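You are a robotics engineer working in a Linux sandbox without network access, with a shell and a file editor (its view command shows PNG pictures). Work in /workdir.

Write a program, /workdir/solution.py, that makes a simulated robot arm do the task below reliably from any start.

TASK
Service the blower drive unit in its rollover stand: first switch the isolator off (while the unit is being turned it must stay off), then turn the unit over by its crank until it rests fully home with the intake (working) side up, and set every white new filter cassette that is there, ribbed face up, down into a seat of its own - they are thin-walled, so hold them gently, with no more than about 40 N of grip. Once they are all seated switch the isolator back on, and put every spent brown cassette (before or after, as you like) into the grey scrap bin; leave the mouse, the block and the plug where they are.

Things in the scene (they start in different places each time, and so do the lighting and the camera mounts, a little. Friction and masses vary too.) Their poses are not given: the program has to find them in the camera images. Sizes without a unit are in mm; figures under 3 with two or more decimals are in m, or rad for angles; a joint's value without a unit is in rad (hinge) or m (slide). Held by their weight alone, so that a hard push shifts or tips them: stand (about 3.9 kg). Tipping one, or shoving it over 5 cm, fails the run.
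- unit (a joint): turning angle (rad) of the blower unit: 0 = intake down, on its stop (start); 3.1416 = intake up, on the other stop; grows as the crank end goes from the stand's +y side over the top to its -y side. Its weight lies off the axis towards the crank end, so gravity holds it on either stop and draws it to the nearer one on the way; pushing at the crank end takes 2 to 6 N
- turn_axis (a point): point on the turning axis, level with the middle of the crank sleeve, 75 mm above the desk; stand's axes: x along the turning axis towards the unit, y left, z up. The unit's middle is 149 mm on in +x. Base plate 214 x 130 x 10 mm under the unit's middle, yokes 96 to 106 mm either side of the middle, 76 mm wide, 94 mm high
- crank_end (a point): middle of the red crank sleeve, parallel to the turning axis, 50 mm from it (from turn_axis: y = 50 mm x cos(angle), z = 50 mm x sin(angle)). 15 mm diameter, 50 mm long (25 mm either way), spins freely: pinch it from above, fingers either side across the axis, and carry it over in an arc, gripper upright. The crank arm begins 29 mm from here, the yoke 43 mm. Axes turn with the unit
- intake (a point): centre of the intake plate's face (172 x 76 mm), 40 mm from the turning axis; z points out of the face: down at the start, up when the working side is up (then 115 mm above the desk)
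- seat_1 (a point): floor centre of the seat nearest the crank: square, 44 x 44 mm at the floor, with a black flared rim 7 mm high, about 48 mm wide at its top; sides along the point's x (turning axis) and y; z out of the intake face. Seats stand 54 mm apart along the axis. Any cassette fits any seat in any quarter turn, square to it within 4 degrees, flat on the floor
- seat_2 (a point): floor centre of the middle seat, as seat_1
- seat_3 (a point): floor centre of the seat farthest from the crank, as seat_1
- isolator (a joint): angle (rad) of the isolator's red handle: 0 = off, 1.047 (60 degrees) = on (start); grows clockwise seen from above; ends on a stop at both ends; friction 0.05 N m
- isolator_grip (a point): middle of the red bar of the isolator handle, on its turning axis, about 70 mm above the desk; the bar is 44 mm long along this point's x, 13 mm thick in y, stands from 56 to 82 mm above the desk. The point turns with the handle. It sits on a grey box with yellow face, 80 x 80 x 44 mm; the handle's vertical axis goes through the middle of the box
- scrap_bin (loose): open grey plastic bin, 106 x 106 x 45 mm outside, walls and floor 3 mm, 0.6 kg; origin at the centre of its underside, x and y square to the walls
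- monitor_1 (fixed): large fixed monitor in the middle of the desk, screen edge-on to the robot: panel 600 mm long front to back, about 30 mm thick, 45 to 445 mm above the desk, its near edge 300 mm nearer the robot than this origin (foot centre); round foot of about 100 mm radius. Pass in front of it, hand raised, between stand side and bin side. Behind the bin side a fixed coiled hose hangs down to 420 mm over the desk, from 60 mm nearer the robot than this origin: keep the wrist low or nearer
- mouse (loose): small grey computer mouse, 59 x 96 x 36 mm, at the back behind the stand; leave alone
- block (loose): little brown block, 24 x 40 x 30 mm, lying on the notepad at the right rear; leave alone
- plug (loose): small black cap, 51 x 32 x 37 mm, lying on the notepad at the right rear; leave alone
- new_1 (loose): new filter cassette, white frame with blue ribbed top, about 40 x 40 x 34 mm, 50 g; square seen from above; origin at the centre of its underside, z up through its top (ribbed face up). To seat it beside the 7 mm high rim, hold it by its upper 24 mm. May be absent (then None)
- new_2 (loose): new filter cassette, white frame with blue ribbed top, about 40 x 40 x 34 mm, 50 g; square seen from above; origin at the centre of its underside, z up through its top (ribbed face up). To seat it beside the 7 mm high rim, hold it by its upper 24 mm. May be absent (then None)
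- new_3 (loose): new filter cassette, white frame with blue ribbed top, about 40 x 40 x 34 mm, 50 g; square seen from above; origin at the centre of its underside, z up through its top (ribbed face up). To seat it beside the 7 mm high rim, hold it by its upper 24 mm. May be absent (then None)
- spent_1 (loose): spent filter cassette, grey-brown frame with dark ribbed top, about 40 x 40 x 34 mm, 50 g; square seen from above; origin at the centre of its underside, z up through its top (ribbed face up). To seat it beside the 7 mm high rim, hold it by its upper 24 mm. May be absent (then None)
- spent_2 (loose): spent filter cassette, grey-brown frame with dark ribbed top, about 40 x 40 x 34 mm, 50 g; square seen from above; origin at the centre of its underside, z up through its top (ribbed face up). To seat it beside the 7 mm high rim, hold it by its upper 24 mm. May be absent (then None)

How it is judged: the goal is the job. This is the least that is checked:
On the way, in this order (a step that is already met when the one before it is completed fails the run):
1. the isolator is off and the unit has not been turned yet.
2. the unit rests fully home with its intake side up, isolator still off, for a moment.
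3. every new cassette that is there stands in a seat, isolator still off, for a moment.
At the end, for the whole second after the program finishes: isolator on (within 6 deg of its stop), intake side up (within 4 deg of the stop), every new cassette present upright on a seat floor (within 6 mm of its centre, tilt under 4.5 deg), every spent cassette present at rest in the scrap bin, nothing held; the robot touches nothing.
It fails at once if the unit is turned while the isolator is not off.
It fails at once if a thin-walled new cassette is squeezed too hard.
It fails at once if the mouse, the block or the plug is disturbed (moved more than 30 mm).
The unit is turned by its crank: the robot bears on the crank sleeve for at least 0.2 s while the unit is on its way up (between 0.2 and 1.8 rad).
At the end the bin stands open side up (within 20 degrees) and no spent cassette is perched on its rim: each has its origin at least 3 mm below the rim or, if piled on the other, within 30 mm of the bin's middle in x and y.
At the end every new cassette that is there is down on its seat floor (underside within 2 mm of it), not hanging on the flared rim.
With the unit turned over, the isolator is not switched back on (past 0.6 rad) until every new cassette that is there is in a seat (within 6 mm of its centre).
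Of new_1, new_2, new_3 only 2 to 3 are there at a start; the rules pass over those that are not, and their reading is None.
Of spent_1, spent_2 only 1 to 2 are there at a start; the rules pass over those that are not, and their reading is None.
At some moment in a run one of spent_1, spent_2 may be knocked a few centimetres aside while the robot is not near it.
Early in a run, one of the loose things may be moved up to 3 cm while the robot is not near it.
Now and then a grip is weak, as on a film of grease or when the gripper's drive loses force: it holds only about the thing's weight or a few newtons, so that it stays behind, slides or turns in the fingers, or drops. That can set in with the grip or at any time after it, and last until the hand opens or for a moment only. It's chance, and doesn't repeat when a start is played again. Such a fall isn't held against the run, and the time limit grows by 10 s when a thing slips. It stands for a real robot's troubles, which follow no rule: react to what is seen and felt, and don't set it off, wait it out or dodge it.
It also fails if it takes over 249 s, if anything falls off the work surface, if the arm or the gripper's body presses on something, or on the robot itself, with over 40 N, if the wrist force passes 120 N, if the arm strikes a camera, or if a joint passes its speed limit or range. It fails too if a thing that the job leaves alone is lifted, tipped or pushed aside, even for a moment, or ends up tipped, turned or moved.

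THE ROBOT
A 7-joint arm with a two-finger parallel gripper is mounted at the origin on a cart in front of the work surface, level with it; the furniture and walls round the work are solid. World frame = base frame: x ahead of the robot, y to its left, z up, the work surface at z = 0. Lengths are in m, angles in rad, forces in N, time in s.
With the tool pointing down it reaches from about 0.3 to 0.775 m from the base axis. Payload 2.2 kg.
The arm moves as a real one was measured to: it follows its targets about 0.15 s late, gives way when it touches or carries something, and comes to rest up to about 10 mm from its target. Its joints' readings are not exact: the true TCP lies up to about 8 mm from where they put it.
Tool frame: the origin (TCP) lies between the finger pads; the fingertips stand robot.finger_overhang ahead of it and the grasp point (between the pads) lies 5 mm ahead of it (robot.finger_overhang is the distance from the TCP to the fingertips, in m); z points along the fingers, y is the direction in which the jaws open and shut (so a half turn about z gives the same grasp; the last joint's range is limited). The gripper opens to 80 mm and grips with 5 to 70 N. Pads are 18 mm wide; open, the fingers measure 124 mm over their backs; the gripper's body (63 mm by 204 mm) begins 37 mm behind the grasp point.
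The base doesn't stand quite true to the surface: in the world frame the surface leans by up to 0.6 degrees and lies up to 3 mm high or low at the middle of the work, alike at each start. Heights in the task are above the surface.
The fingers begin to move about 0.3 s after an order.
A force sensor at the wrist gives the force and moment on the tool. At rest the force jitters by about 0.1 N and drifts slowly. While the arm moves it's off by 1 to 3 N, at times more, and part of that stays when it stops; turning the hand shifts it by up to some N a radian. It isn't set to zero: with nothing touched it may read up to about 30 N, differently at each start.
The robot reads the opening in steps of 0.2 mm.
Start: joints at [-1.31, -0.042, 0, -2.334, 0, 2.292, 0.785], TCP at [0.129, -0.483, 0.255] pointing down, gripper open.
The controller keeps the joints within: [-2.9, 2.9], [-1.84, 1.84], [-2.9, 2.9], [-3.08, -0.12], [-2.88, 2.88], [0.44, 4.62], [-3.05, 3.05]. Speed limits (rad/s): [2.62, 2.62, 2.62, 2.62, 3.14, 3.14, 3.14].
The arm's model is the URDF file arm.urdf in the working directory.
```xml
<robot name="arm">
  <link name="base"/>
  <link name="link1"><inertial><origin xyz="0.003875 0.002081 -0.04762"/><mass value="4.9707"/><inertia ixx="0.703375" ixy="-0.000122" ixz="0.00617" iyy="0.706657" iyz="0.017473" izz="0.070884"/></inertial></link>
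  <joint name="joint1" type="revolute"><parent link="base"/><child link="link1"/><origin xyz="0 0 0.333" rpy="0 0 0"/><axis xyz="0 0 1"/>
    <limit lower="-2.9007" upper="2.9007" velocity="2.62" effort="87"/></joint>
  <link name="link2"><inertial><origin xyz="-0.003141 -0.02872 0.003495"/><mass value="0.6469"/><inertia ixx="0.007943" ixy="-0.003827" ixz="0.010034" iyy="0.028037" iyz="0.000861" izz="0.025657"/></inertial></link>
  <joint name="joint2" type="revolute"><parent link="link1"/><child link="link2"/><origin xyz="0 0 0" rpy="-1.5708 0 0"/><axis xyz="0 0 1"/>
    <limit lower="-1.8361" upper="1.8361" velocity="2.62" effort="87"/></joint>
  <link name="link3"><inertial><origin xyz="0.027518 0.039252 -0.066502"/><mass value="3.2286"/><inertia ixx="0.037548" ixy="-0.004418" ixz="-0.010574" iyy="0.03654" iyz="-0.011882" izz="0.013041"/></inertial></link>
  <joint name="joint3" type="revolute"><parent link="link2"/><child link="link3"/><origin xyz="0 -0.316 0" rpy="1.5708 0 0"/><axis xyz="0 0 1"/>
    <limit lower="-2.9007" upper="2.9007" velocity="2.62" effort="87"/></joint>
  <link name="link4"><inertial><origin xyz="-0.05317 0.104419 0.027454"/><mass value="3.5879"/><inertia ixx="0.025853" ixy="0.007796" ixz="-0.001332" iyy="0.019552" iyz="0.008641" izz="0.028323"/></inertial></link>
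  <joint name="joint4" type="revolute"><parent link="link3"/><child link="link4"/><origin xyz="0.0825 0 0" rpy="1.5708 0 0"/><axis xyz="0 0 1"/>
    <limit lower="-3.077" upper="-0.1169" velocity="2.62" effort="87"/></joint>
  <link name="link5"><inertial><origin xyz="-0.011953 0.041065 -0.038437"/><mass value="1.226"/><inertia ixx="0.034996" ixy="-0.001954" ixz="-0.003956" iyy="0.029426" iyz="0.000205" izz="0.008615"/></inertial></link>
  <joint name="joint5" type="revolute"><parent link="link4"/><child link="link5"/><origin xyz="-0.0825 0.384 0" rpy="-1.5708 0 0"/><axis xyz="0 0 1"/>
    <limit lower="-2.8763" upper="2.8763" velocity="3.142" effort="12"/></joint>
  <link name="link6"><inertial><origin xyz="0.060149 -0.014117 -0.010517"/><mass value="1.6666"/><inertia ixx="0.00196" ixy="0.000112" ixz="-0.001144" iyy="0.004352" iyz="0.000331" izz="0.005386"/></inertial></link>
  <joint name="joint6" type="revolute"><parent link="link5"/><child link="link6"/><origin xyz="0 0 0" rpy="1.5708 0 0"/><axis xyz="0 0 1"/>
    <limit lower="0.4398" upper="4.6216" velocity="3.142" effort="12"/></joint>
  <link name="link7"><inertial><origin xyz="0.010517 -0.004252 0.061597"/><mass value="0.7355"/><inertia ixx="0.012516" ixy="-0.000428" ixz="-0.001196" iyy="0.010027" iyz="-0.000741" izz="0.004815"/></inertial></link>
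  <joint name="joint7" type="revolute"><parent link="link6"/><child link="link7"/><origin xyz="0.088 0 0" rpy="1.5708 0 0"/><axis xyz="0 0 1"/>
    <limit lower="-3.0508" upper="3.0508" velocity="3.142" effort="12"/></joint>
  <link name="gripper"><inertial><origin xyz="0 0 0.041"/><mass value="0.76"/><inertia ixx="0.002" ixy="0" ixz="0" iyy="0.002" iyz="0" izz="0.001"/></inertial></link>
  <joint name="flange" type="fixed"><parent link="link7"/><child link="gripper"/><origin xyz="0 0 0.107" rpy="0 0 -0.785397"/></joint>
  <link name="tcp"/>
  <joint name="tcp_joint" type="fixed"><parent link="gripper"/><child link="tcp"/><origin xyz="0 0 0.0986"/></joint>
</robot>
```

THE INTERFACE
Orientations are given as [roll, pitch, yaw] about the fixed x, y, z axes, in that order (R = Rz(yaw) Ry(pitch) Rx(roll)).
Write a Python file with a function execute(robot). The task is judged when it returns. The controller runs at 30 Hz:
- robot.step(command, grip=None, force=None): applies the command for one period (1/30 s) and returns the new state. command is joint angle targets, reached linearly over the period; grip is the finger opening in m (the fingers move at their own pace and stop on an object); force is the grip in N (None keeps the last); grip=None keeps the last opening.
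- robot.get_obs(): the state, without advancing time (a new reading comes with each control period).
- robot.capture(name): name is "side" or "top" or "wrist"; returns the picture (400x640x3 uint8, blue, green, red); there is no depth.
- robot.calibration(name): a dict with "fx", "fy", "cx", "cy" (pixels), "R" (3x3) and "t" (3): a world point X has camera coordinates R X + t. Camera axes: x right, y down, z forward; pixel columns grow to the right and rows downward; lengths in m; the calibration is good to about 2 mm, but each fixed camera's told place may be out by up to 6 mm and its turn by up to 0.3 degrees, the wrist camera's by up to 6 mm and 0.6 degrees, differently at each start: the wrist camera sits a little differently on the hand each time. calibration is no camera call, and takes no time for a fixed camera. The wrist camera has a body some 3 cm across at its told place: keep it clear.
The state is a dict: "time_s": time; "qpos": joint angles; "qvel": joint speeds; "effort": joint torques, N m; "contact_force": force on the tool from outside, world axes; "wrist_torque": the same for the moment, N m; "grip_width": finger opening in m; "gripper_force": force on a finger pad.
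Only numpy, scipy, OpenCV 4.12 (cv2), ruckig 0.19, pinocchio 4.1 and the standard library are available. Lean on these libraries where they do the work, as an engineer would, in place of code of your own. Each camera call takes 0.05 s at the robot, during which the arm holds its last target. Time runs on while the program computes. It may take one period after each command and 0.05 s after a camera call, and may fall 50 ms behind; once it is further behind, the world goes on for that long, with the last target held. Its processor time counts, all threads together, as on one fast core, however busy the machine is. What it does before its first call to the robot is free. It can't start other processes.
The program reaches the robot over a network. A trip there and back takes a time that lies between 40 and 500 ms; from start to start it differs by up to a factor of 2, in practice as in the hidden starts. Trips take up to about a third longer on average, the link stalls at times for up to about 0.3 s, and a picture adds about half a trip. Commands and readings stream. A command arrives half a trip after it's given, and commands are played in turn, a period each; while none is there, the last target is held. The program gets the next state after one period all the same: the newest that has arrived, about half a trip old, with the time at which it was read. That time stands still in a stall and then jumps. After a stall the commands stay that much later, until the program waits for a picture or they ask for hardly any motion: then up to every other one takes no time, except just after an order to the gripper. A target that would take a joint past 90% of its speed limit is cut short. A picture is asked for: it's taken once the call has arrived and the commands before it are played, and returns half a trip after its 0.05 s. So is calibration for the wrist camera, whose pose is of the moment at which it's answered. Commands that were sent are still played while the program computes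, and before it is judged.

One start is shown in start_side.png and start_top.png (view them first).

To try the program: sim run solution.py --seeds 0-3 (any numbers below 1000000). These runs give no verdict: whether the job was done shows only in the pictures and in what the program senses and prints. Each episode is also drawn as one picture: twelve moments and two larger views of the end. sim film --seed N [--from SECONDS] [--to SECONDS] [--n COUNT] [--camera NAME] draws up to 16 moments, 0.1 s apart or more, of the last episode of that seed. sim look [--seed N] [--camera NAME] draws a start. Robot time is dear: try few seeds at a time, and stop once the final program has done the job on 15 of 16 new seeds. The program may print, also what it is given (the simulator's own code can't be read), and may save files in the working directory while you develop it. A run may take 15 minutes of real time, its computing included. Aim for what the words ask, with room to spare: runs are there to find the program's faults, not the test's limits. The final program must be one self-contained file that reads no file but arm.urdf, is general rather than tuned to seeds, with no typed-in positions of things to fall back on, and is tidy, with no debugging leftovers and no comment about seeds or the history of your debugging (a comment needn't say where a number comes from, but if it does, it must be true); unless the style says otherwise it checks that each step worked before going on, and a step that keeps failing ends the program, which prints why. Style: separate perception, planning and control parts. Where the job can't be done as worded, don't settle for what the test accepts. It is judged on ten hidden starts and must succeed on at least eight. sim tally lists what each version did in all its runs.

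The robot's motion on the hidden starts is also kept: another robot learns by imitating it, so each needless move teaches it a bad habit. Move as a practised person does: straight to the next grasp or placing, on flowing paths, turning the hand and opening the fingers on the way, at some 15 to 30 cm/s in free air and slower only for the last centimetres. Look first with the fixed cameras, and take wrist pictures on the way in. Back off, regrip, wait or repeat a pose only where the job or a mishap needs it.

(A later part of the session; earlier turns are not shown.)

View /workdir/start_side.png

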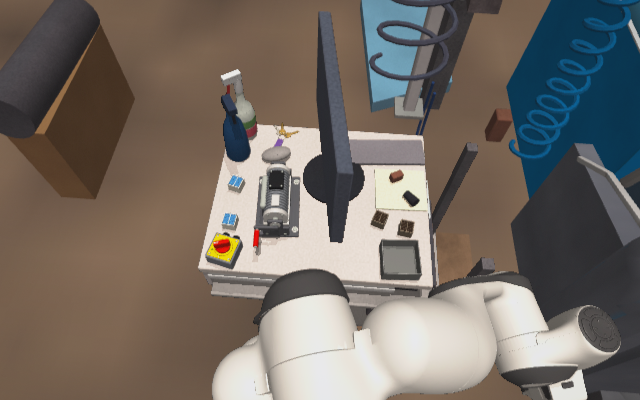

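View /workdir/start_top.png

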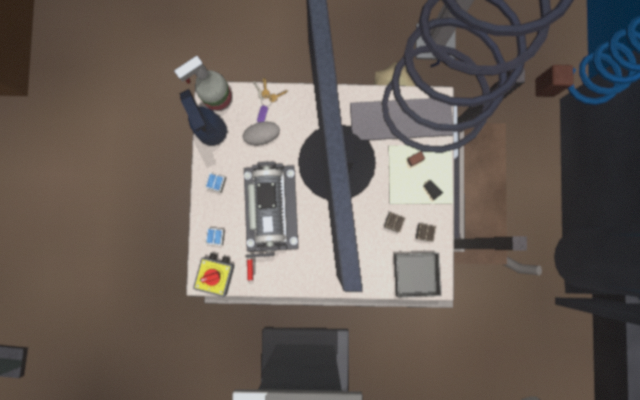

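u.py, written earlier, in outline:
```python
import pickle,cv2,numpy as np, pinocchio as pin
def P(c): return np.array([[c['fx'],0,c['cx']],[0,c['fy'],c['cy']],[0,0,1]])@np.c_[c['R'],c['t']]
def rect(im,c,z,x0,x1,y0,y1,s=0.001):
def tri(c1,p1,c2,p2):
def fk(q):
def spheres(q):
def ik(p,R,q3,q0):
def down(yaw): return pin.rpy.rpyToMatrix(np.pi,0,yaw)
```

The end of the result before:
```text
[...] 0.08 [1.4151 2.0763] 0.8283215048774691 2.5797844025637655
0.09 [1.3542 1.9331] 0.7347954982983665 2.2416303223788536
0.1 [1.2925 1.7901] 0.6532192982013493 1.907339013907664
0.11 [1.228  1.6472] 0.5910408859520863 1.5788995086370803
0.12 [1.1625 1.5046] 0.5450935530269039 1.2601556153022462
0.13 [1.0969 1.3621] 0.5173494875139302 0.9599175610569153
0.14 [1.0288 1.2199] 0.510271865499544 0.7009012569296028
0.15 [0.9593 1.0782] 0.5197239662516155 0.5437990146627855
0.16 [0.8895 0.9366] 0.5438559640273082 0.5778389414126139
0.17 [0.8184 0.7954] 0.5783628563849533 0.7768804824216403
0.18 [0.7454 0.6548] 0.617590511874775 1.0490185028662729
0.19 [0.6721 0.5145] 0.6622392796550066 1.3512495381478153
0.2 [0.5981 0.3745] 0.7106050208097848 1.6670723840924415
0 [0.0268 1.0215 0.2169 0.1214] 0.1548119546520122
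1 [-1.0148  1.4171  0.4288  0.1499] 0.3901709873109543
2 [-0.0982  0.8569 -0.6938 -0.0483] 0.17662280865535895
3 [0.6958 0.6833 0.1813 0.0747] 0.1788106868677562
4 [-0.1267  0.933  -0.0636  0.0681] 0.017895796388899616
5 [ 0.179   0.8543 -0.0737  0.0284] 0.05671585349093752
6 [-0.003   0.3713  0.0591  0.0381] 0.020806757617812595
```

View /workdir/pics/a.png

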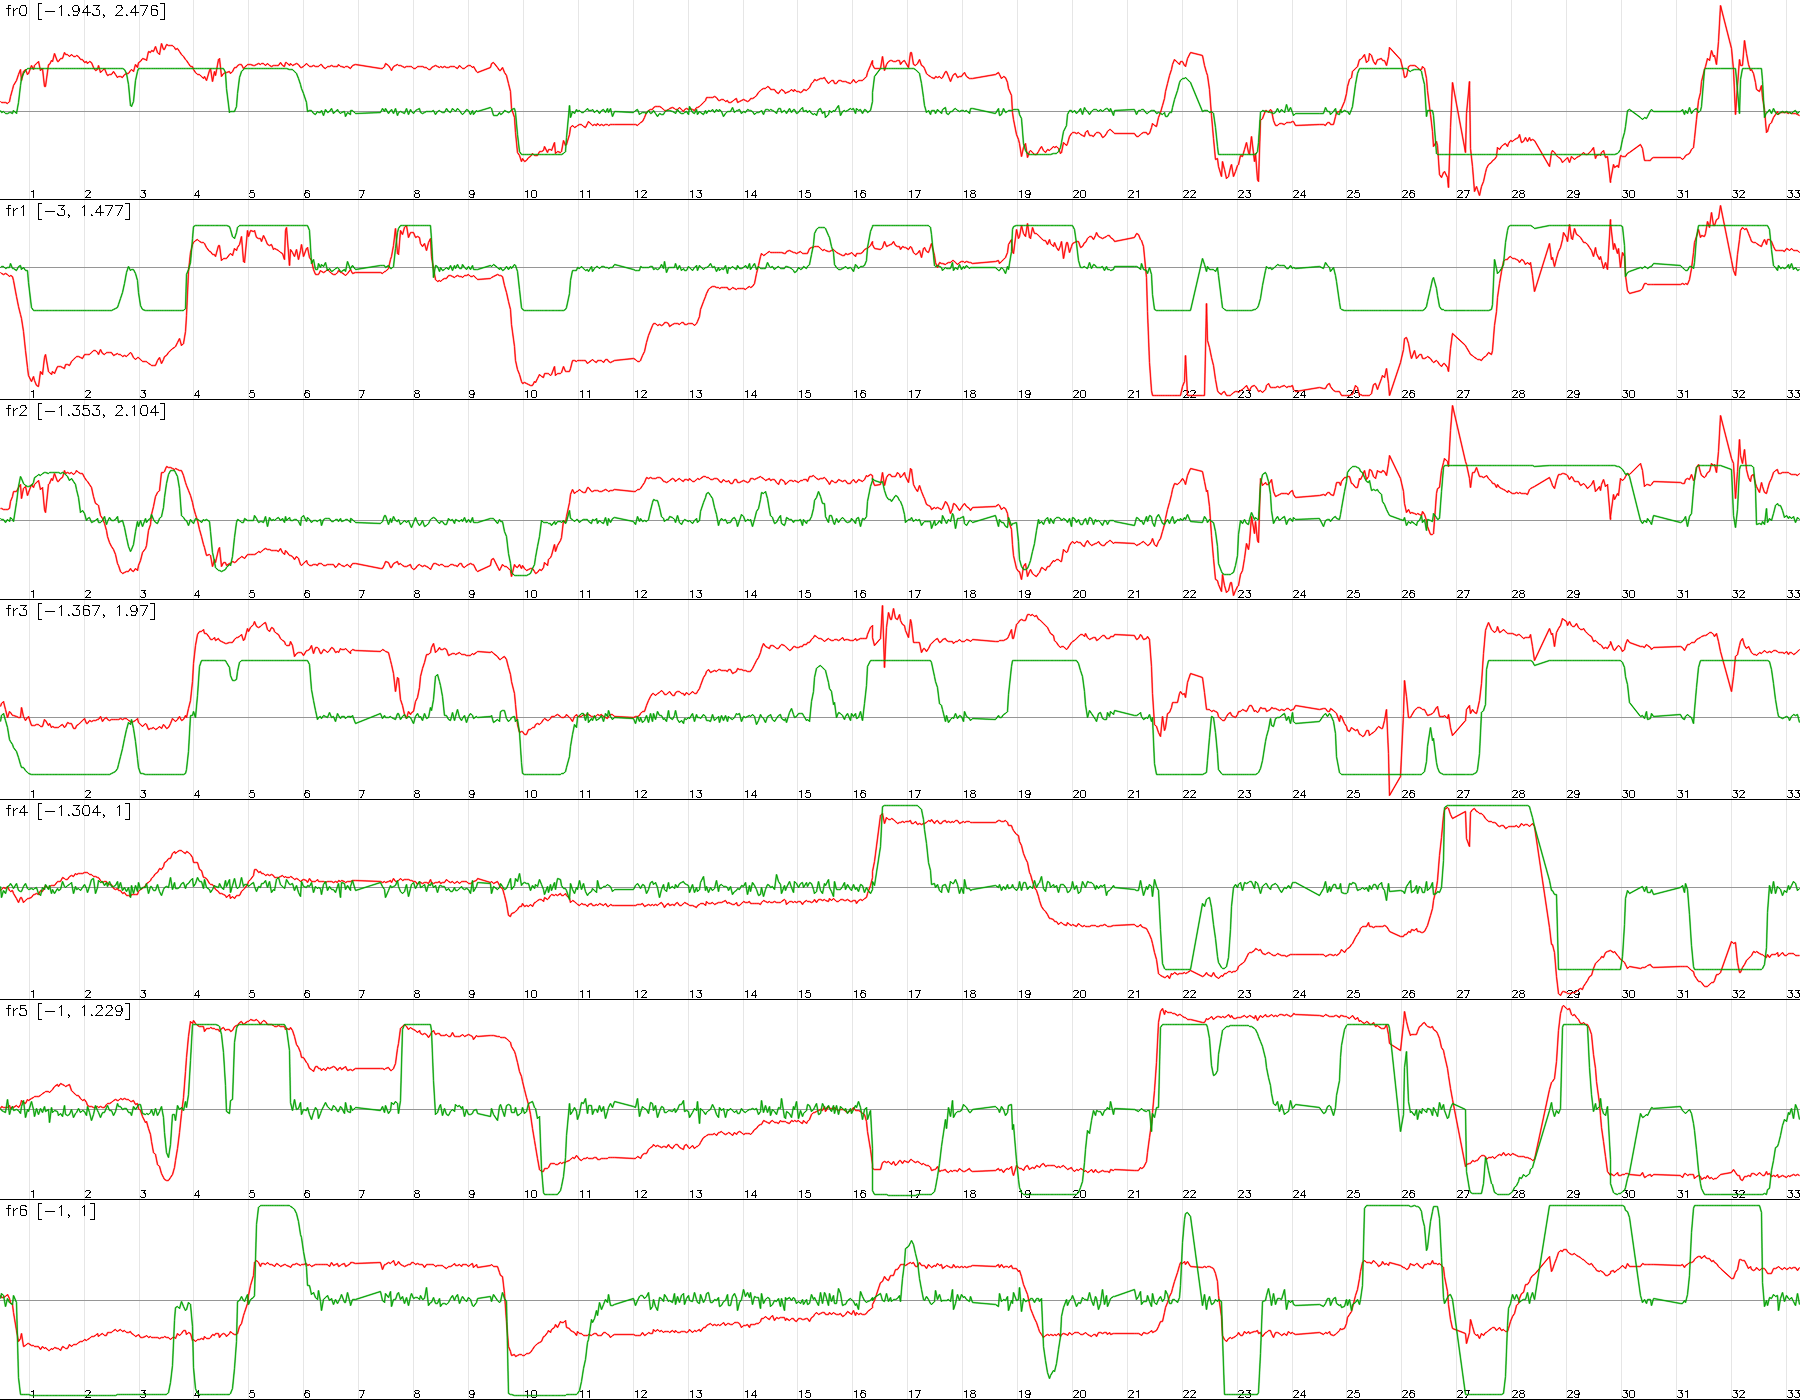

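```bash
cd /workdir; cat > v.py <<'E'
from u import *
def tips(im):
    f=im[280:].astype(np.float32); 
    s=(f[...,2]-f[...,0])/f.sum(2); g=f.mean(2)
    bg=np.median(g[:15]); mask=((g<.62*bg)).astype(np.uint8)
    out=[]
    for side,(a,b) in ((1,(130,265)),(-1,(490,630))):
        mk=cv2.morphologyEx(mask[:,a:b],cv2.MORPH_OPEN,np.ones((3,3)))
        n,lab,st,_=cv2.connectedComponentsWithStats(mk); k=1+np.argmax(st[1:,4]); mk=lab==k
        rows=np.where(mk.sum(1)>20)[0]; r=rows[0]
        inner=[ (np.where(mk[r+i])[0].max()+.5 if side>0 else np.where(mk[r+i])[0].min()-.5)+a for i in range(5,12)]
        cols=(np.mean(inner)-a-side*np.arange(8,30)).astype(int)
        top=np.mean([np.argmax(mk[:,c]) for c in cols])-.5+280
        out.append((np.mean(inner),top))
    return np.array(out)
Rm=np.array([[-0.0007,-0.928,-0.3725],[1,-0.0009,0.0003],[-0.0006,-0.3725,0.928]]); tm=np.array([.0814,-.0136,-.0796])
A=[]
for s in range(8):
    d=pickle.load(open(f'data/start{s}.pkl','rb')); im,c=d['wrist']; t=tips(im); 
    v=np.c_[(t[:,0]-c['cx'])/c['fx'],(t[:,1]-c['cy'])/c['fy'],[1,1]]
    z=.0806/(v[1,0]-v[0,0]); mid=Rm@(v.mean(0)*z)+tm; A.append(mid); print(t.ravel(),z,mid*1000)
print(np.mean(A,0)*1000,np.std(A,0)*1000)
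log,pics=pickle.load(open('data/ex1.pkl','rb'))
W=[p for p in pics if p[1]=='wrist']
cv2.imwrite('pics/b.png',np.vstack([cv2.resize((255*(W[i][2][335:,150:630]/255.)**.6).astype(np.uint8),None,fx=4,fy=4,interpolation=cv2.INTER_NEAREST) for i in (0,3,5,6,7)]))
E
python v.py
```

View /workdir/pics/b.png

```text
[236.2143 351.5    527.6429 349.5   ] 0.11472644780863826 [ 1.6887  2.6144 12.0189]
[214.3571 346.5    504.7857 345.5   ] 0.11512147246907134 [ 2.5775 -3.5332 12.8033]
[233.2143 348.5    518.0714 350.5   ] 0.11737309605296992 [ 0.1136  1.2102 14.2389]
[228.0714 340.7727 524.0714 340.5   ] 0.11295461077684461 [ 5.4133  0.7716 11.6054]
[232.5    323.5    512.0714 322.5   ] 0.11959220926398673 [ 5.6673  0.5292 18.8595]
[235.3571 317.2273 521.7857 319.5   ] 0.11672915388011071 [ 8.6898  1.9609 16.9873]
[232.6429 346.8636 533.0714 345.5   ] 0.11128956420809416 [5.1515 2.3789 9.7056]
[221.5    340.1364 515.0714 338.7727] 0.1138890284815679 [ 5.0873 -1.2468 12.482 ]
[ 4.2986  0.5857 13.5876] [2.5258 1.9356 2.8079]
```

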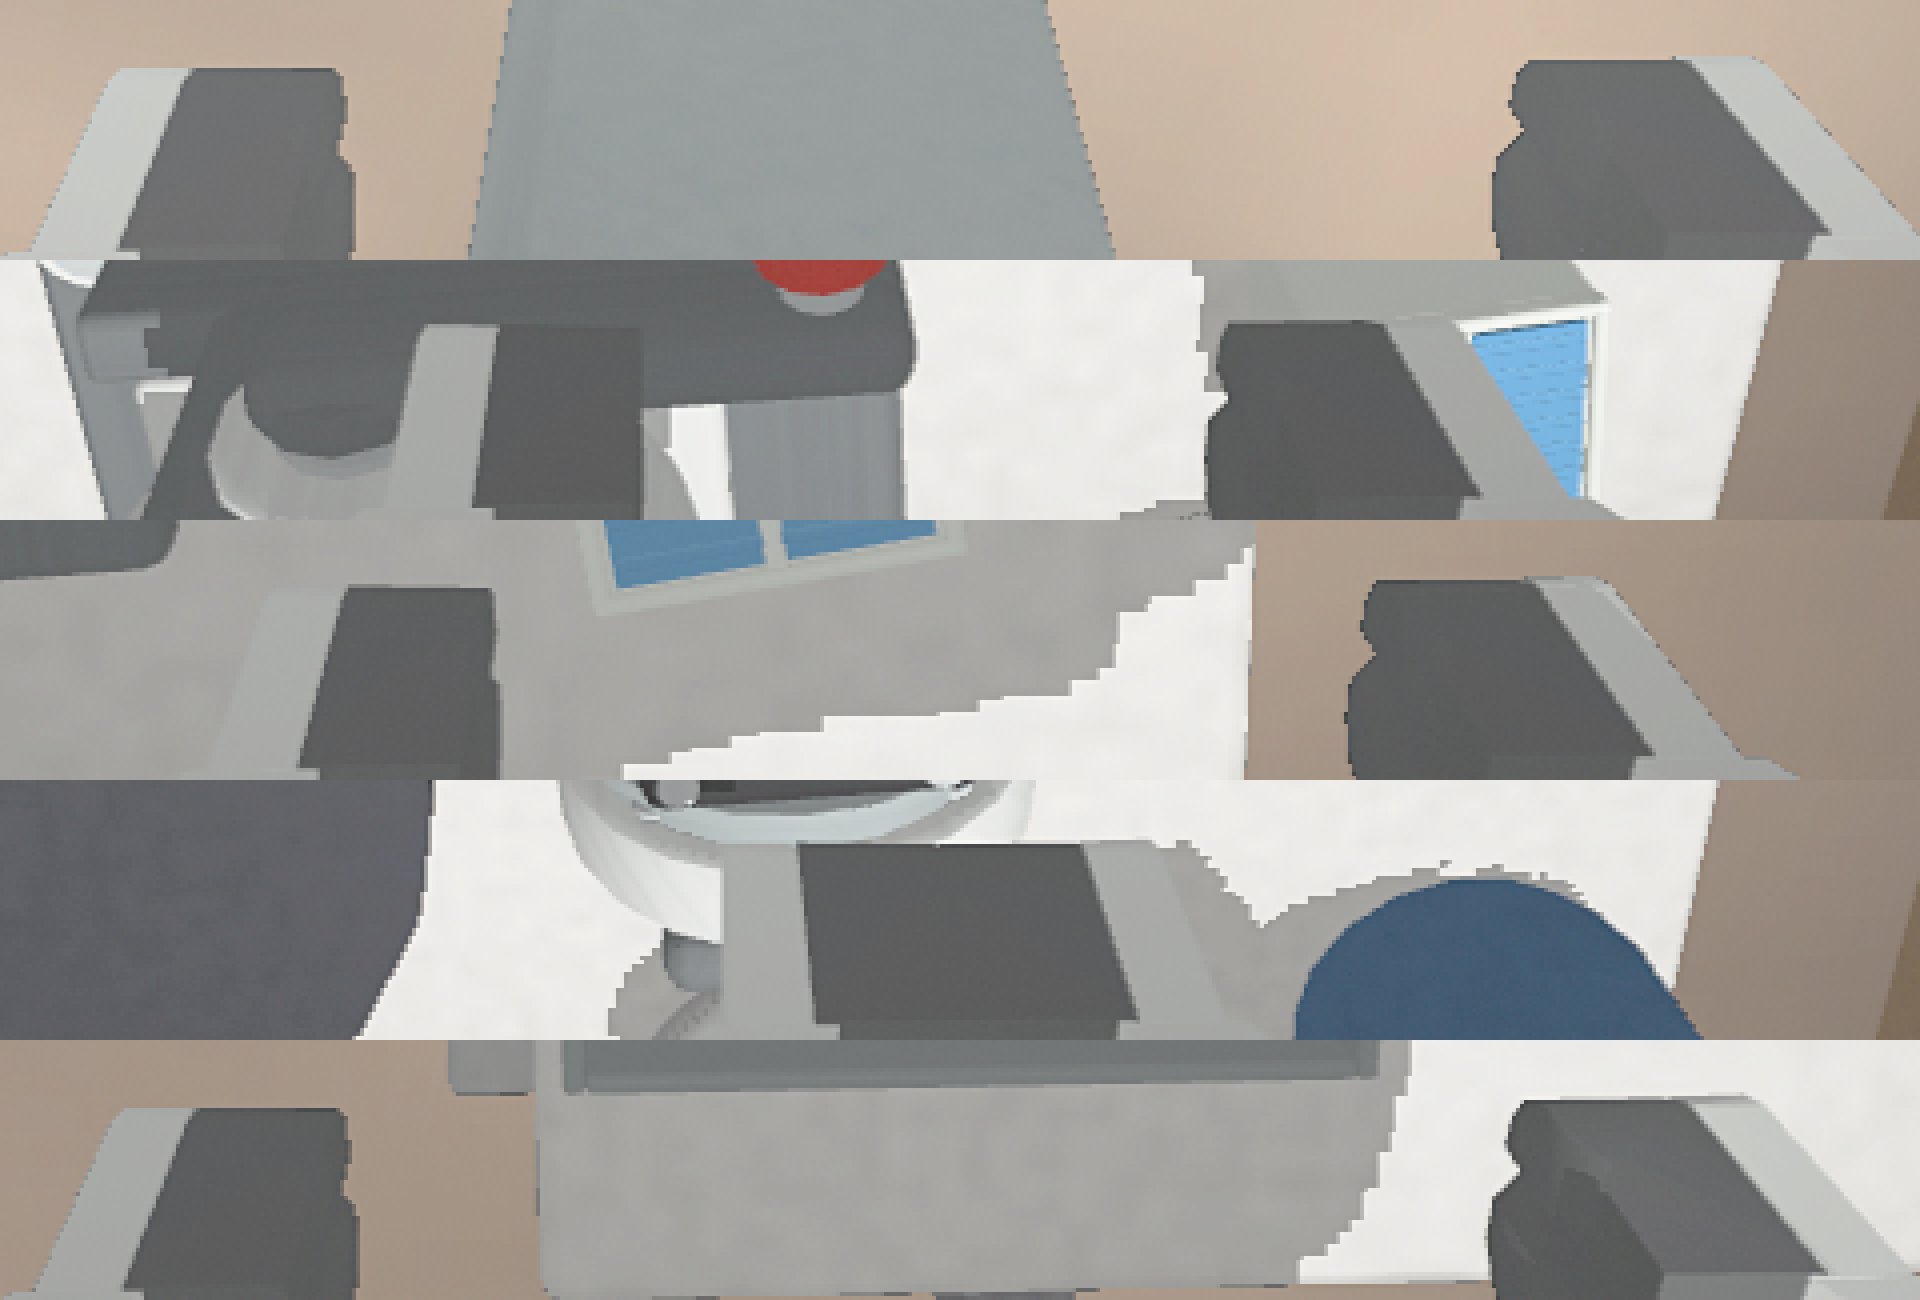

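```bash
cd /workdir; mkdir -p src; cat > src/a_head.py <<'E'
"""Service the blower drive unit: isolator off, turn the unit over, seat the new
cassettes, isolator on, scrap the spent cassettes.

Parts: kinematics, perception (pictures -> poses), planning (poses -> paths),
control (paths -> joint targets) and the job that ties them together.

A thing's pose is [x, y, z, yaw]. A hand pose is [x, y, z, roll, lean, yaw, swivel]:
the grasp point, the hand's attitude (all zero points straight down; a positive lean
raises the camera's side) and the angle of joint 3, which swings the elbow.
"""
import itertools
from collections import deque
from dataclasses import dataclass, field

import cv2
import numpy as np
import pinocchio as pin
import ruckig
from scipy.optimize import least_squares

cv2.setNumThreads(1)

DT = 1 / 30
UP = np.array([0.0, 0.0, 1.0])
X, Y, Z, ROLL, LEAN, YAW, SWIVEL = range(7)

# The things (m, rad).
CASSETTE_SIDE, CASSETTE_HEIGHT = 0.040, 0.034
BLUE_SIDE = 0.035                      # the ribbed field inside the white frame
FACE_SIDE, FACE_HEIGHT = 0.070, 0.044  # the isolator's yellow face
BAR_THICKNESS, BAR_TOP = 0.013, 0.082
ISOLATOR_TRAVEL = 1.047
AXIS_HEIGHT, CRANK_RADIUS, SLEEVE_DIAMETER = 0.075, 0.050, 0.015
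UNIT_MIDDLE = 0.149                    # along the axis from the crank sleeve
SEAT_HEIGHT, SEAT_PITCH, RIM_HEIGHT = 0.115, 0.054, 0.007
BIN_SIDE, BIN_HEIGHT, BIN_WALL = 0.106, 0.045, 0.003
MONITOR_BOTTOM, MONITOR_TOP = 0.045, 0.445

# The hand.
GRASP_AHEAD = 0.005
FULL_OPENING = 0.080
PAD_CORNER = np.array([0.0043, 0.0, 0.0136])  # midway between the pads' visible corners, tool frame


class StepFailed(Exception):
    """A step of the job could not be done."""


def wrap(angle, period=2 * np.pi):
    return (angle + period / 2) % period - period / 2


def turn_z(yaw):
    c, s = np.cos(yaw), np.sin(yaw)
    return np.array([[c, -s, 0.0], [s, c, 0.0], [0.0, 0.0, 1.0]])


def to_world(pose, points):
    return np.asarray(points) @ turn_z(pose[3]).T + pose[:3]


def to_local(pose, points):
    return (np.asarray(points) - pose[:3]) @ turn_z(pose[3])


def shifted(pose, offset):
    """The pose moved along its own axes."""
    return np.r_[to_world(pose, offset), pose[3]]


def flat_distance(a, b):
    return np.hypot(a[0] - b[0], a[1] - b[1])


# ------------------------------------------------------------------ kinematics

def attitude(hand):
    return pin.rpy.rpyToMatrix(np.pi + hand[ROLL], -hand[LEAN], hand[YAW])


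class Kinematics:
    FREE_JOINTS = [0, 1, 3, 4, 5, 6]

    def __init__(self):
        self.model = pin.buildModelFromUrdf("arm.urdf")
        self.data = self.model.createData()
        self.tcp_frame = self.model.getFrameId("tcp")
        self.flange_frame = self.model.getFrameId("gripper")

    def tcp(self, q):
        pin.framesForwardKinematics(self.model, self.data, q)
        return self.data.oMf[self.tcp_frame].copy()

    def jacobian(self, q, frame):
        return pin.computeFrameJacobian(self.model, self.data, q, frame, pin.LOCAL_WORLD_ALIGNED)

    def hand_pose(self, q):
        tcp = self.tcp(q)
        roll, pitch, yaw = pin.rpy.matrixToRpy(tcp.rotation)
        unwound = q[0] + q[2] + np.pi / 4 - q[6]
        return np.r_[tcp.act(GRASP_AHEAD * UP), wrap(roll - np.pi), -pitch,
                     unwound + wrap(yaw - unwound), q[2]]

    def solve(self, hand, guess):
        """Joint angles for a hand pose, on the branch of the guess."""
        rotation = attitude(hand)
        position = hand[:3] - GRASP_AHEAD * rotation[:, 2]
        q = guess.copy()
        q[2] = hand[SWIVEL]
        for _ in range(25):
            tcp = self.tcp(q)
            error = np.concatenate([position - tcp.translation, pin.log3(rotation @ tcp.rotation.T)])
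            if np.abs(error).max() < 1e-6:
                return q
            jac = self.jacobian(q, self.tcp_frame)[:, self.FREE_JOINTS]
            step = np.linalg.solve(jac.T @ jac + 1e-6 * np.eye(6), jac.T @ error)
            q[self.FREE_JOINTS] += step * min(1.0, 0.4 / np.abs(step).max())
        return None
E
cat > src/b_percep.py <<'E'


# ------------------------------------------------------------------ perception

class View:
    """A picture and the pose of the camera that took it."""

    def __init__(self, image, lens, placement):
        self.image = image
        self.matrix = np.array([[lens["fx"], 0, lens["cx"]], [0, lens["fy"], lens["cy"]], [0, 0, 1]])
        self.origin = placement.translation.copy()
        self.rotation = placement.rotation.copy()
        self.projection = self.matrix @ placement.inverse().homogeneous[:3]

    def project(self, points):
        pixels = points @ self.projection[:, :3].T + self.projection[:, 3]
        return pixels[..., :2] / pixels[..., 2:]

    def sample(self, picture, pixels):
        """Values of a picture at pixels (n, m, 2); NaN outside it."""
        return cv2.remap(picture, pixels.astype(np.float32), None, cv2.INTER_LINEAR,
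                         borderMode=cv2.BORDER_CONSTANT, borderValue=(np.nan,) * 4)

    def shows(self, points):
        pixels = self.project(points)
        return bool(np.all((pixels >= 0) & (pixels < self.image.shape[1::-1])))

    def slide(self, point, z):
        """The point moved along its line of sight to height z."""
        return self.origin + (point - self.origin) * (z - self.origin[2]) / (point[2] - self.origin[2])


def camera_placement(calibration):
    return pin.SE3(np.array(calibration["R"], float), np.array(calibration["t"], float)).inverse()


@dataclass
class Blob:
    pose: np.ndarray  # yaw along the long side
    length: float
    width: float
    area: float


class Plan:
    """A view resampled onto a level plane: columns run along x, rows along y."""

    def __init__(self, view, centre, reach, cell):
        self.cell = cell
        self.corner = np.array([centre[0] - reach, centre[1] - reach, centre[2]])
        grid = np.array([[cell, 0, self.corner[0]], [0, cell, self.corner[1]], [0, 0, centre[2]], [0, 0, 1]])
        size = int(2 * reach / cell)
        self.image = cv2.warpPerspective(view.image, view.projection @ grid, (size, size),
                                         flags=cv2.INTER_LINEAR | cv2.WARP_INVERSE_MAP)

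    def point(self, column, row):
        return self.corner + [column * self.cell, row * self.cell, 0]

    def disc(self, diameter):
        return cv2.getStructuringElement(cv2.MORPH_ELLIPSE, (int(diameter / self.cell) | 1,) * 2)

    def blobs(self, mask, bridge=0.0, trim=0.0):
        """Bounding rectangles of a mask's patches, gaps bridged and thin parts trimmed off."""
        mask = cv2.morphologyEx(mask.astype(np.uint8), cv2.MORPH_CLOSE, self.disc(bridge))
        mask = cv2.morphologyEx(mask, cv2.MORPH_OPEN, self.disc(trim))
        found = []
        for outline in cv2.findContours(mask, cv2.RETR_EXTERNAL, cv2.CHAIN_APPROX_SIMPLE)[0]:
            area = cv2.contourArea(outline) * self.cell ** 2
            if area > 0.006 ** 2:
                centre, (a, b), angle = cv2.minAreaRect(outline)
                yaw = wrap(np.radians(angle if a >= b else angle + 90), np.pi)
                found.append(Blob(np.r_[self.point(*centre), yaw], (max(a, b) + 1) * self.cell,
                                  (min(a, b) + 1) * self.cell, area))
        return found


# Colour measures. They are ratios, so that they hold in light and in shadow.

def channels(image):
    return cv2.split(image.astype(np.float32) + 4)


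def yellowness(image):
    b, g, r = channels(image)
    return (np.minimum(r, g) - b) / np.maximum(np.maximum(r, g), b)


def redness(image):
    b, g, r = channels(image)
    return (r - np.maximum(g, b)) / np.maximum(r, 40)


def blueness(image):
    b, g, r = channels(image)
    return (b - r) / np.maximum(b, 60)


def brownness(image):
    b, g, r = channels(image)
    return (r - b) / np.maximum(r, 30)


def darkness(image):
    return -np.log(cv2.cvtColor(image, cv2.COLOR_BGR2GRAY).astype(np.float32) + 20)


def edges(*segments, spacing):
    """Points (n, 3) and directions (n, 3) along segments; seen from above, the inside is on their left."""
    points, directions = [], []
    for start, end in np.array(segments, float):
        length = np.linalg.norm(end - start)
        count = max(2, int(length / spacing))
        points.append(np.linspace(start, end, count + 2)[1:-1])
        directions.append(np.tile((end - start) / length, (count, 1)))
    return np.vstack(points), np.vstack(directions)


def rectangle(length, width, z=0.0, x=0.0):
    """The four sides of a level rectangle, anticlockwise."""
    corners = [(x + i * length / 2, j * width / 2, z) for i, j in ((1, -1), (1, 1), (-1, 1), (-1, -1))]
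    return list(zip(corners, corners[1:] + corners[:1]))


def fit_edges(view, measure, model, pose, reaches, contrast, slack=(0.03, 0.03, 1e-5, 0.5)):
    """Move a pose until the model's edges lie where the measure drops from inside to outside.

    reaches: how far to search in each round (pixels); slack: how far the pose is trusted.
    Returns the pose and the share of the model's points that found their edge.
    """
    points, directions = model
    prior, pose, slack = np.array(pose, float), np.array(pose, float), np.array(slack)
    for reach in reaches:
        pixels = view.project(to_world(pose, points))
        along = view.project(to_world(pose, points + 0.001 * directions)) - pixels
        outward = np.c_[-along[:, 1], along[:, 0]] / np.linalg.norm(along, axis=1, keepdims=True)
        offsets = np.arange(-reach - 1.5, reach + 1.6, 0.5)
        profile = view.sample(measure, pixels[:, None] + offsets[:, None] * outward[:, None])
        drop = np.nan_to_num(profile[:, :-4] - profile[:, 4:])
        offsets = offsets[2:-2]
        best = 1 + np.argmax((drop * (1 - 0.3 * np.abs(offsets) / reach))[:, 1:-1], axis=1)
        rows = np.arange(len(best))
        around = np.maximum(drop[rows[:, None], best[:, None] + [-1, 0, 1]], 1e-9) ** 2
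        found = (offsets[best] + 0.5 * (around[:, 2] - around[:, 0]) / around.sum(axis=1))
        seen = drop[rows, best] > contrast
        if seen.sum() < 6:
            return prior, 0.0
        targets = (pixels + found[:, None] * outward)[seen]

        def misses(trial):
            return np.sum((view.project(to_world(trial, points[seen])) - targets) * outward[seen], axis=1)

        softness = max(0.5, reach / 5)
        pose = least_squares(
            lambda trial: np.concatenate([2 * softness * np.arcsinh(misses(trial) / softness),
                                          (trial - prior) / slack]),
            pose, x_scale=[1e-3, 1e-3, 1e-3, 2e-2], loss="cauchy", f_scale=3 * softness, max_nfev=6).x
    return pose, float(np.sum(np.abs(misses(pose)) < 1.5) / len(points))


def nearest(poses, point):
    return min(poses, key=lambda pose: flat_distance(pose, point), default=None)


def required(value, what):
    if value is None:
        raise StepFailed(f"cannot see {what}")
    return value


def calibrate_mount(image, lens, mount, opening):
    """The wrist camera's place on the hand, shifted so that the open pads are seen where they are."""
    view = View(image, lens, mount)
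    grey = cv2.cvtColor(image, cv2.COLOR_BGR2GRAY)
    corners = [PAD_CORNER + [0, side * opening / 2, 0] for side in (-1, 1)]
    pixels = []
    for side, corner in zip((-1, 1), corners):
        column, row = view.project(corner).astype(int)
        left, top = column + side * 25 - 60, row - 45
        window = grey[top:, left:left + 120][:, ::-side]  # the pad's inner edge faces right
        pad = (window < 0.62 * np.median(window[:10])).astype(np.uint8)
        count, labels, stats, _ = cv2.connectedComponentsWithStats(cv2.morphologyEx(pad, cv2.MORPH_OPEN, None))
        if count < 2 or stats[1:, cv2.CC_STAT_AREA].max() < 400:
            raise StepFailed("cannot see the finger pads")
        pad = labels == 1 + np.argmax(stats[1:, cv2.CC_STAT_AREA])
        first = np.argmax(pad.sum(axis=1) > 20)
        inner = np.mean(pad.shape[1] - np.argmax(pad[first + 5:first + 12, ::-1], axis=1)) - 0.5
        tip = np.mean(np.argmax(pad[:, int(inner) - 29:int(inner) - 7], axis=0)) - 0.5
        pixels.append([left + (inner if side < 0 else pad.shape[1] - 1 - inner), top + tip])
    shift = least_squares(lambda d: (view.project(np.array(corners) - d) - pixels).ravel(), np.zeros(3)).x
    if np.linalg.norm(shift) > 0.015:
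        raise StepFailed("the wrist camera is not where it is said to be")
    return pin.SE3(mount.rotation, mount.translation + shift)
E
cat > src/c_things.py <<'E'


# Finding the things in the fixed cameras' pictures.

def desk_plan(view, z):
    """Everything in reach ahead of the robot, at height z."""
    return Plan(view, (0.55, 0.0, z), 0.45, 0.002)


def desk_mask(plan):
    """Where the pale desk top is, with whatever stands on it."""
    grey = cv2.cvtColor(plan.image, cv2.COLOR_BGR2GRAY)
    pale = (grey > 0.8 * np.percentile(grey, 90)).astype(np.uint8)
    _, labels, stats, _ = cv2.connectedComponentsWithStats(cv2.morphologyEx(pale, cv2.MORPH_OPEN, plan.disc(0.02)))
    halves = 1 + np.argsort(stats[1:, cv2.CC_STAT_AREA])[-2:]
    outline = cv2.convexHull(cv2.findNonZero(np.isin(labels, halves).astype(np.uint8)))
    return cv2.fillConvexPoly(np.zeros_like(grey), outline, 1) > 0


def find_isolator(view):
    """The yellow face, yaw modulo a quarter turn."""
    plan = desk_plan(view, FACE_HEIGHT)
    faces = [b for b in plan.blobs(yellowness(plan.image) > 0.35, bridge=0.012)
             if 0.055 < b.width and b.length < 0.095]
    return required(max(faces, key=lambda b: b.area, default=None), "the isolator").pose


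def handle_direction(view, face):
    """Which way the bar's white pointer shows, and how clearly it was seen."""
    angles = np.radians(np.arange(0, 360, 1.0))
    radii = np.linspace(0.011, 0.019, 5)
    ring = np.stack([np.outer(np.cos(angles), radii), np.outer(np.sin(angles), radii),
                     np.full((360, 5), BAR_TOP - FACE_HEIGHT)], axis=-1)
    b, g, r = cv2.split(view.sample(view.image.astype(np.float32), view.project(face[:3] + ring)))
    white = np.nan_to_num(b / np.maximum(r, 30)).clip(0, 1).mean(axis=1)
    score = white - (np.roll(white, 20) + np.roll(white, -20)) / 2
    score = np.convolve(np.r_[score[-4:], score, score[:4]], np.ones(9) / 9, "valid")
    return angles[np.argmax(score)], score.max()


def find_sleeves(plan):
    return [b.pose for b in plan.blobs(redness(plan.image) > 0.42, bridge=0.003)
            if 0.038 < b.length < 0.068 and 0.009 < b.width < 0.023]


def find_stand(view):
    """The turning axis beside the crank sleeve, for a unit on its first stop."""
    sleeve = required(next(iter(find_sleeves(desk_plan(view, AXIS_HEIGHT))), None), "the crank")
    axis = shifted(sleeve, [0, -CRANK_RADIUS, 0])
    base_plate = edges(*rectangle(0.214, 0.130, 0.010 - AXIS_HEIGHT, UNIT_MIDDLE)[1::2], spacing=0.005)
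    fitted, support = fit_edges(view, darkness(view.image), base_plate, axis, (10, 4, 2), 0.1,
                                slack=(1e-4, 0.01, 1e-5, 0.2))
    if support < 0.4:
        raise StepFailed("cannot see the stand's base plate")
    return shifted(np.r_[sleeve[:3], fitted[3]], [0, -CRANK_RADIUS, 0])


def find_monitor(view):
    """The foot of the panel's near edge; yaw runs along the panel."""
    plan = desk_plan(view, MONITOR_TOP)
    grey = cv2.cvtColor(plan.image, cv2.COLOR_BGR2GRAY)
    slate = cv2.GaussianBlur(blueness(plan.image), None, 1.5)
    panels = [b for b in plan.blobs((slate > 0.13) & (grey > 55) & (grey < 150), trim=0.016)
              if b.length > 0.3 and b.width < 0.08]
    panel = required(max(panels, key=lambda b: b.length, default=None), "the monitor")
    pose = np.r_[to_world(panel.pose, [-panel.length / 2, 0, 0])[:2], 0.0, panel.pose[3]]
    seen_from = to_local(pose, view.origin)[1]
    left_z = MONITOR_BOTTOM if seen_from > 0.015 else MONITOR_TOP
    right_z = MONITOR_BOTTOM if seen_from < -0.015 else MONITOR_TOP
    outline = edges([(0.18, 0.015, left_z), (0.01, 0.015, left_z)],
                    [(0.01, -0.015, right_z), (0.17, -0.015, right_z)],
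                    [(0, 0.012, MONITOR_TOP), (0, -0.012, MONITOR_TOP)], spacing=0.004)
    pose, support = fit_edges(view, darkness(view.image), outline, pose, (8, 3), 0.1)
    return required(pose if support > 0.4 else None, "the monitor")


BIN_OUTLINE = edges(*rectangle(BIN_SIDE, BIN_SIDE, BIN_HEIGHT), spacing=0.004)


def find_bin(view):
    plan = desk_plan(view, BIN_HEIGHT)
    grey = cv2.cvtColor(plan.image, cv2.COLOR_BGR2GRAY)
    desk = desk_mask(plan)
    grey_plastic = desk & (grey < 0.85 * np.percentile(grey[desk], 80)) & (brownness(plan.image) < 0.06)
    boxes = [b for b in plan.blobs(grey_plastic, bridge=0.012) if 0.09 < b.width and b.length < 0.14]
    box = required(min(boxes, key=lambda b: b.length - b.width, default=None), "the scrap bin")
    return fit_edges(view, darkness(view.image), BIN_OUTLINE, box.pose * [1, 1, 0, 1], (6, 3), 0.05)[0]


def find_new(view):
    plan = desk_plan(view, CASSETTE_HEIGHT)
    blue = (blueness(plan.image) > 0.17) & (plan.image[..., 0] > 125) & desk_mask(plan)
    return [b.pose * [1, 1, 0, 1] for b in plan.blobs(blue, bridge=0.008, trim=0.008)
            if 0.024 < b.width and b.length < 0.05]


def find_spent(view):
    plan = desk_plan(view, CASSETTE_HEIGHT)
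    smooth = cv2.GaussianBlur(plan.image, None, 1.0)
    grey = cv2.cvtColor(smooth, cv2.COLOR_BGR2GRAY)
    desk = desk_mask(plan)
    brown = (desk & (brownness(smooth) > 0.1) & (redness(smooth) < 0.24) & (yellowness(smooth) < 0.35)
             & (grey < 0.68 * np.percentile(grey[desk], 80)))
    return [b.pose * [1, 1, 0, 1] for b in plan.blobs(brown, bridge=0.008, trim=0.016)
            if 0.028 < b.width and b.length < 0.064]
E
cat > t1.py <<'E'
import pickle,time,glob
exec(''.join(open('src/'+f).read() for f in ('a_head.py','b_percep.py','c_things.py')))
np.set_printoptions(precision=3,suppress=True,linewidth=200)
kin=Kinematics()
for f in sorted(glob.glob('data/start*.pkl')):
    d=pickle.load(open(f,'rb')); print(f)
    im,c=d['wrist']; mount=kin.tcp(d['obs']['qpos']).inverse()*camera_placement(c)
    print(' mount',(calibrate_mount(im,c,mount,d['obs']['grip_width']).translation-mount.translation)*1000)
    for n in ('top','side'):
        v=View(*d[n],camera_placement(d[n][1])); out=[]; t=time.time()
        for fn in (find_isolator,lambda v:np.array(handle_direction(v,find_isolator(v))),find_stand,find_monitor,find_bin,find_new,find_spent):
            try: out.append(str(np.array(fn(v))).replace('\n',''))
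            except StepFailed as e: out.append(str(e))
        print(' ',n,round(time.time()-t,3),*out)
E
python t1.py
```

```text
data/start0.pkl
 mount [ 2.453 -2.547  1.847]
  top 0.076 [ 0.443  0.222  0.044 -1.454] [2.217 0.269] cannot see the stand's base plate [ 0.442 -0.104 -0.     0.133] cannot see the scrap bin [[ 0.672  0.217  0.    -1.446] [ 0.538  0.217  0.    -1.46 ] [ 0.601  0.209  0.    -1.292]] [[ 0.563 -0.226  0.     1.249]]
  side 0.077 [0.435 0.223 0.044 0.119] [2.286 0.462] [0.441 0.075 0.075 0.046] cannot see the monitor cannot see the scrap bin [[ 0.659  0.219  0.     0.165] [ 0.528  0.218  0.    -1.46 ] [ 0.59   0.211  0.     0.291]] [[ 0.545 -0.221  0.    -0.322]]
data/start1.pkl
 mount [1.722 3.479 0.879]
  top 0.087 [ 0.422  0.224  0.044 -0.053] [2.007 0.219] cannot see the stand's base plate [ 0.436 -0.098  0.     0.138] [ 0.444 -0.271  0.     1.491] [[ 0.521  0.228  0.    -1.571] [ 0.662  0.216  0.     1.352]] [[ 0.569 -0.214  0.     1.406] [ 0.541 -0.295  0.     1.279]]
  side 0.118 [ 0.429  0.213  0.044 -0.062] [2.094 0.439] [0.454 0.064 0.075 0.068] [ 0.432 -0.11  -0.     0.146] [ 0.446 -0.284  0.    -0.096] [[0.526 0.216 0.    1.46 ] [0.666 0.205 0.    1.326]] [[ 0.564 -0.224  0.    -0.197] [ 0.537 -0.304  0.    -0.322]]
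data/start2.pkl
 mount [ 4.184 -1.273 -0.558]
  top 0.093 [0.426 0.222 0.044 1.36 ] [1.85  0.261] [0.448 0.073 0.075 0.042] [ 0.442 -0.104  0.     0.137] cannot see the scrap bin [[ 0.533  0.214  0.    -1.571] [ 0.672  0.213  0.    -1.46 ] [ 0.599  0.211  0.    -1.571]] [[ 0.573 -0.224  0.     1.352]]
  side 0.078 [ 0.43   0.228  0.044 -0.211] [1.92  0.422] [0.453 0.079 0.075 0.045] cannot see the monitor cannot see the scrap bin [] [[ 0.242 -0.166  0.     0.322] [ 0.568 -0.217  0.    -0.197]]
data/start3.pkl
 mount [-1.19  -0.768  2.16 ]
  top 0.087 [0.437 0.206 0.044 1.499] [2.042 0.247] [0.454 0.063 0.075 0.039] [ 0.439 -0.109 -0.     0.137] cannot see the scrap bin [[ 0.527  0.213  0.    -1.571] [ 0.664  0.204  0.     0.197]] [[ 0.57  -0.237  0.    -1.571] [ 0.562 -0.31   0.    -1.292]]
  side 0.076 [ 0.443  0.208  0.044 -0.067] [2.059 0.454] [0.46  0.067 0.075 0.034] [ 0.435 -0.107 -0.     0.141] cannot see the scrap bin [[0.53  0.217 0.    0.   ] [0.667 0.205 0.    0.245]] [[ 0.565 -0.234  0.     0.1  ] [ 0.557 -0.307  0.     0.245]]
data/start4.pkl
 mount [-1.365 -0.579 -5.172]
  top 0.067 [0.436 0.219 0.044 1.418] [1.937 0.273] [0.443 0.079 0.075 0.008] [ 0.434 -0.101 -0.     0.133] cannot see the scrap bin [[ 0.592  0.224  0.     1.279] [ 0.53   0.222  0.    -1.571] [ 0.66   0.217  0.     1.373]] [[ 0.563 -0.308  0.    -1.571]]
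  side 0.07 [ 0.439  0.216  0.044 -0.153] [1.955 0.394] [0.447 0.076 0.075 0.01 ] [ 0.434 -0.107 -0.     0.139] cannot see the scrap bin [[ 0.593  0.223  0.     1.292] [ 0.532  0.221  0.    -1.571] [ 0.661  0.216  0.    -0.219]] [[ 0.561 -0.31   0.     0.   ]]
data/start5.pkl
 mount [-4.389 -2.02  -3.306]
  top 0.075 [ 0.436  0.228  0.044 -1.571] [2.077 0.248] cannot see the stand's base plate [ 0.438 -0.103 -0.     0.131] cannot see the scrap bin [[0.664 0.217 0.    0.197] [0.526 0.205 0.    1.326]] [[ 0.546 -0.31   0.    -1.249]]
  side 0.08 [ 0.437  0.23   0.044 -0.037] [2.112 0.41 ] [0.455 0.059 0.075 0.085] [ 0.436 -0.106 -0.     0.143] cannot see the scrap bin [[ 0.665  0.221  0.     0.219] [ 0.527  0.208  0.    -0.245]] [[ 0.232 -0.177  0.     0.322] [ 0.54  -0.31   0.    -1.19 ]]
data/start6.pkl
 mount [-0.848 -2.428  3.974]
  top 0.067 [0.424 0.226 0.044 1.352] [1.868 0.198] [0.451 0.073 0.075 0.004] [ 0.438 -0.106 -0.     0.139] [ 0.439 -0.298  0.    -1.495] [[ 0.671  0.22   0.    -1.571] [ 0.532  0.209  0.    -1.48 ]] []
  side 0.068 [ 0.433  0.233  0.044 -0.214] [1.92  0.445] [0.462 0.08  0.075 0.004] [ 0.434 -0.103 -0.     0.133] cannot see the scrap bin [[ 0.678  0.224  0.     0.   ] [ 0.54   0.214  0.    -1.471]] [[ 0.54  -0.217  0.    -0.322] [ 0.569 -0.303  0.    -0.322]]
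data/start7.pkl
 mount [-0.787  1.191  1.196]
  top 0.074 [0.423 0.219 0.044 0.223] [2.339 0.273] cannot see the stand's base plate [ 0.438 -0.105 -0.     0.14 ] cannot see the scrap bin [[ 0.669  0.218  0.     0.1  ] [ 0.532  0.206  0.    -1.571]] [[ 0.557 -0.232  0.    -1.429] [ 0.566 -0.313  0.     1.326]]
  side 0.08 [0.423 0.224 0.044 0.222] [2.374 0.506] [0.454 0.074 0.075 0.037] [ 0.438 -0.102 -0.     0.145] cannot see the scrap bin [[ 0.667  0.222  0.     0.111] [ 0.531  0.211  0.    -0.091]] [[ 0.272  0.127  0.     0.559] [ 0.551 -0.229  0.     0.   ] [ 0.562 -0.311  0.    -0.278]]
```

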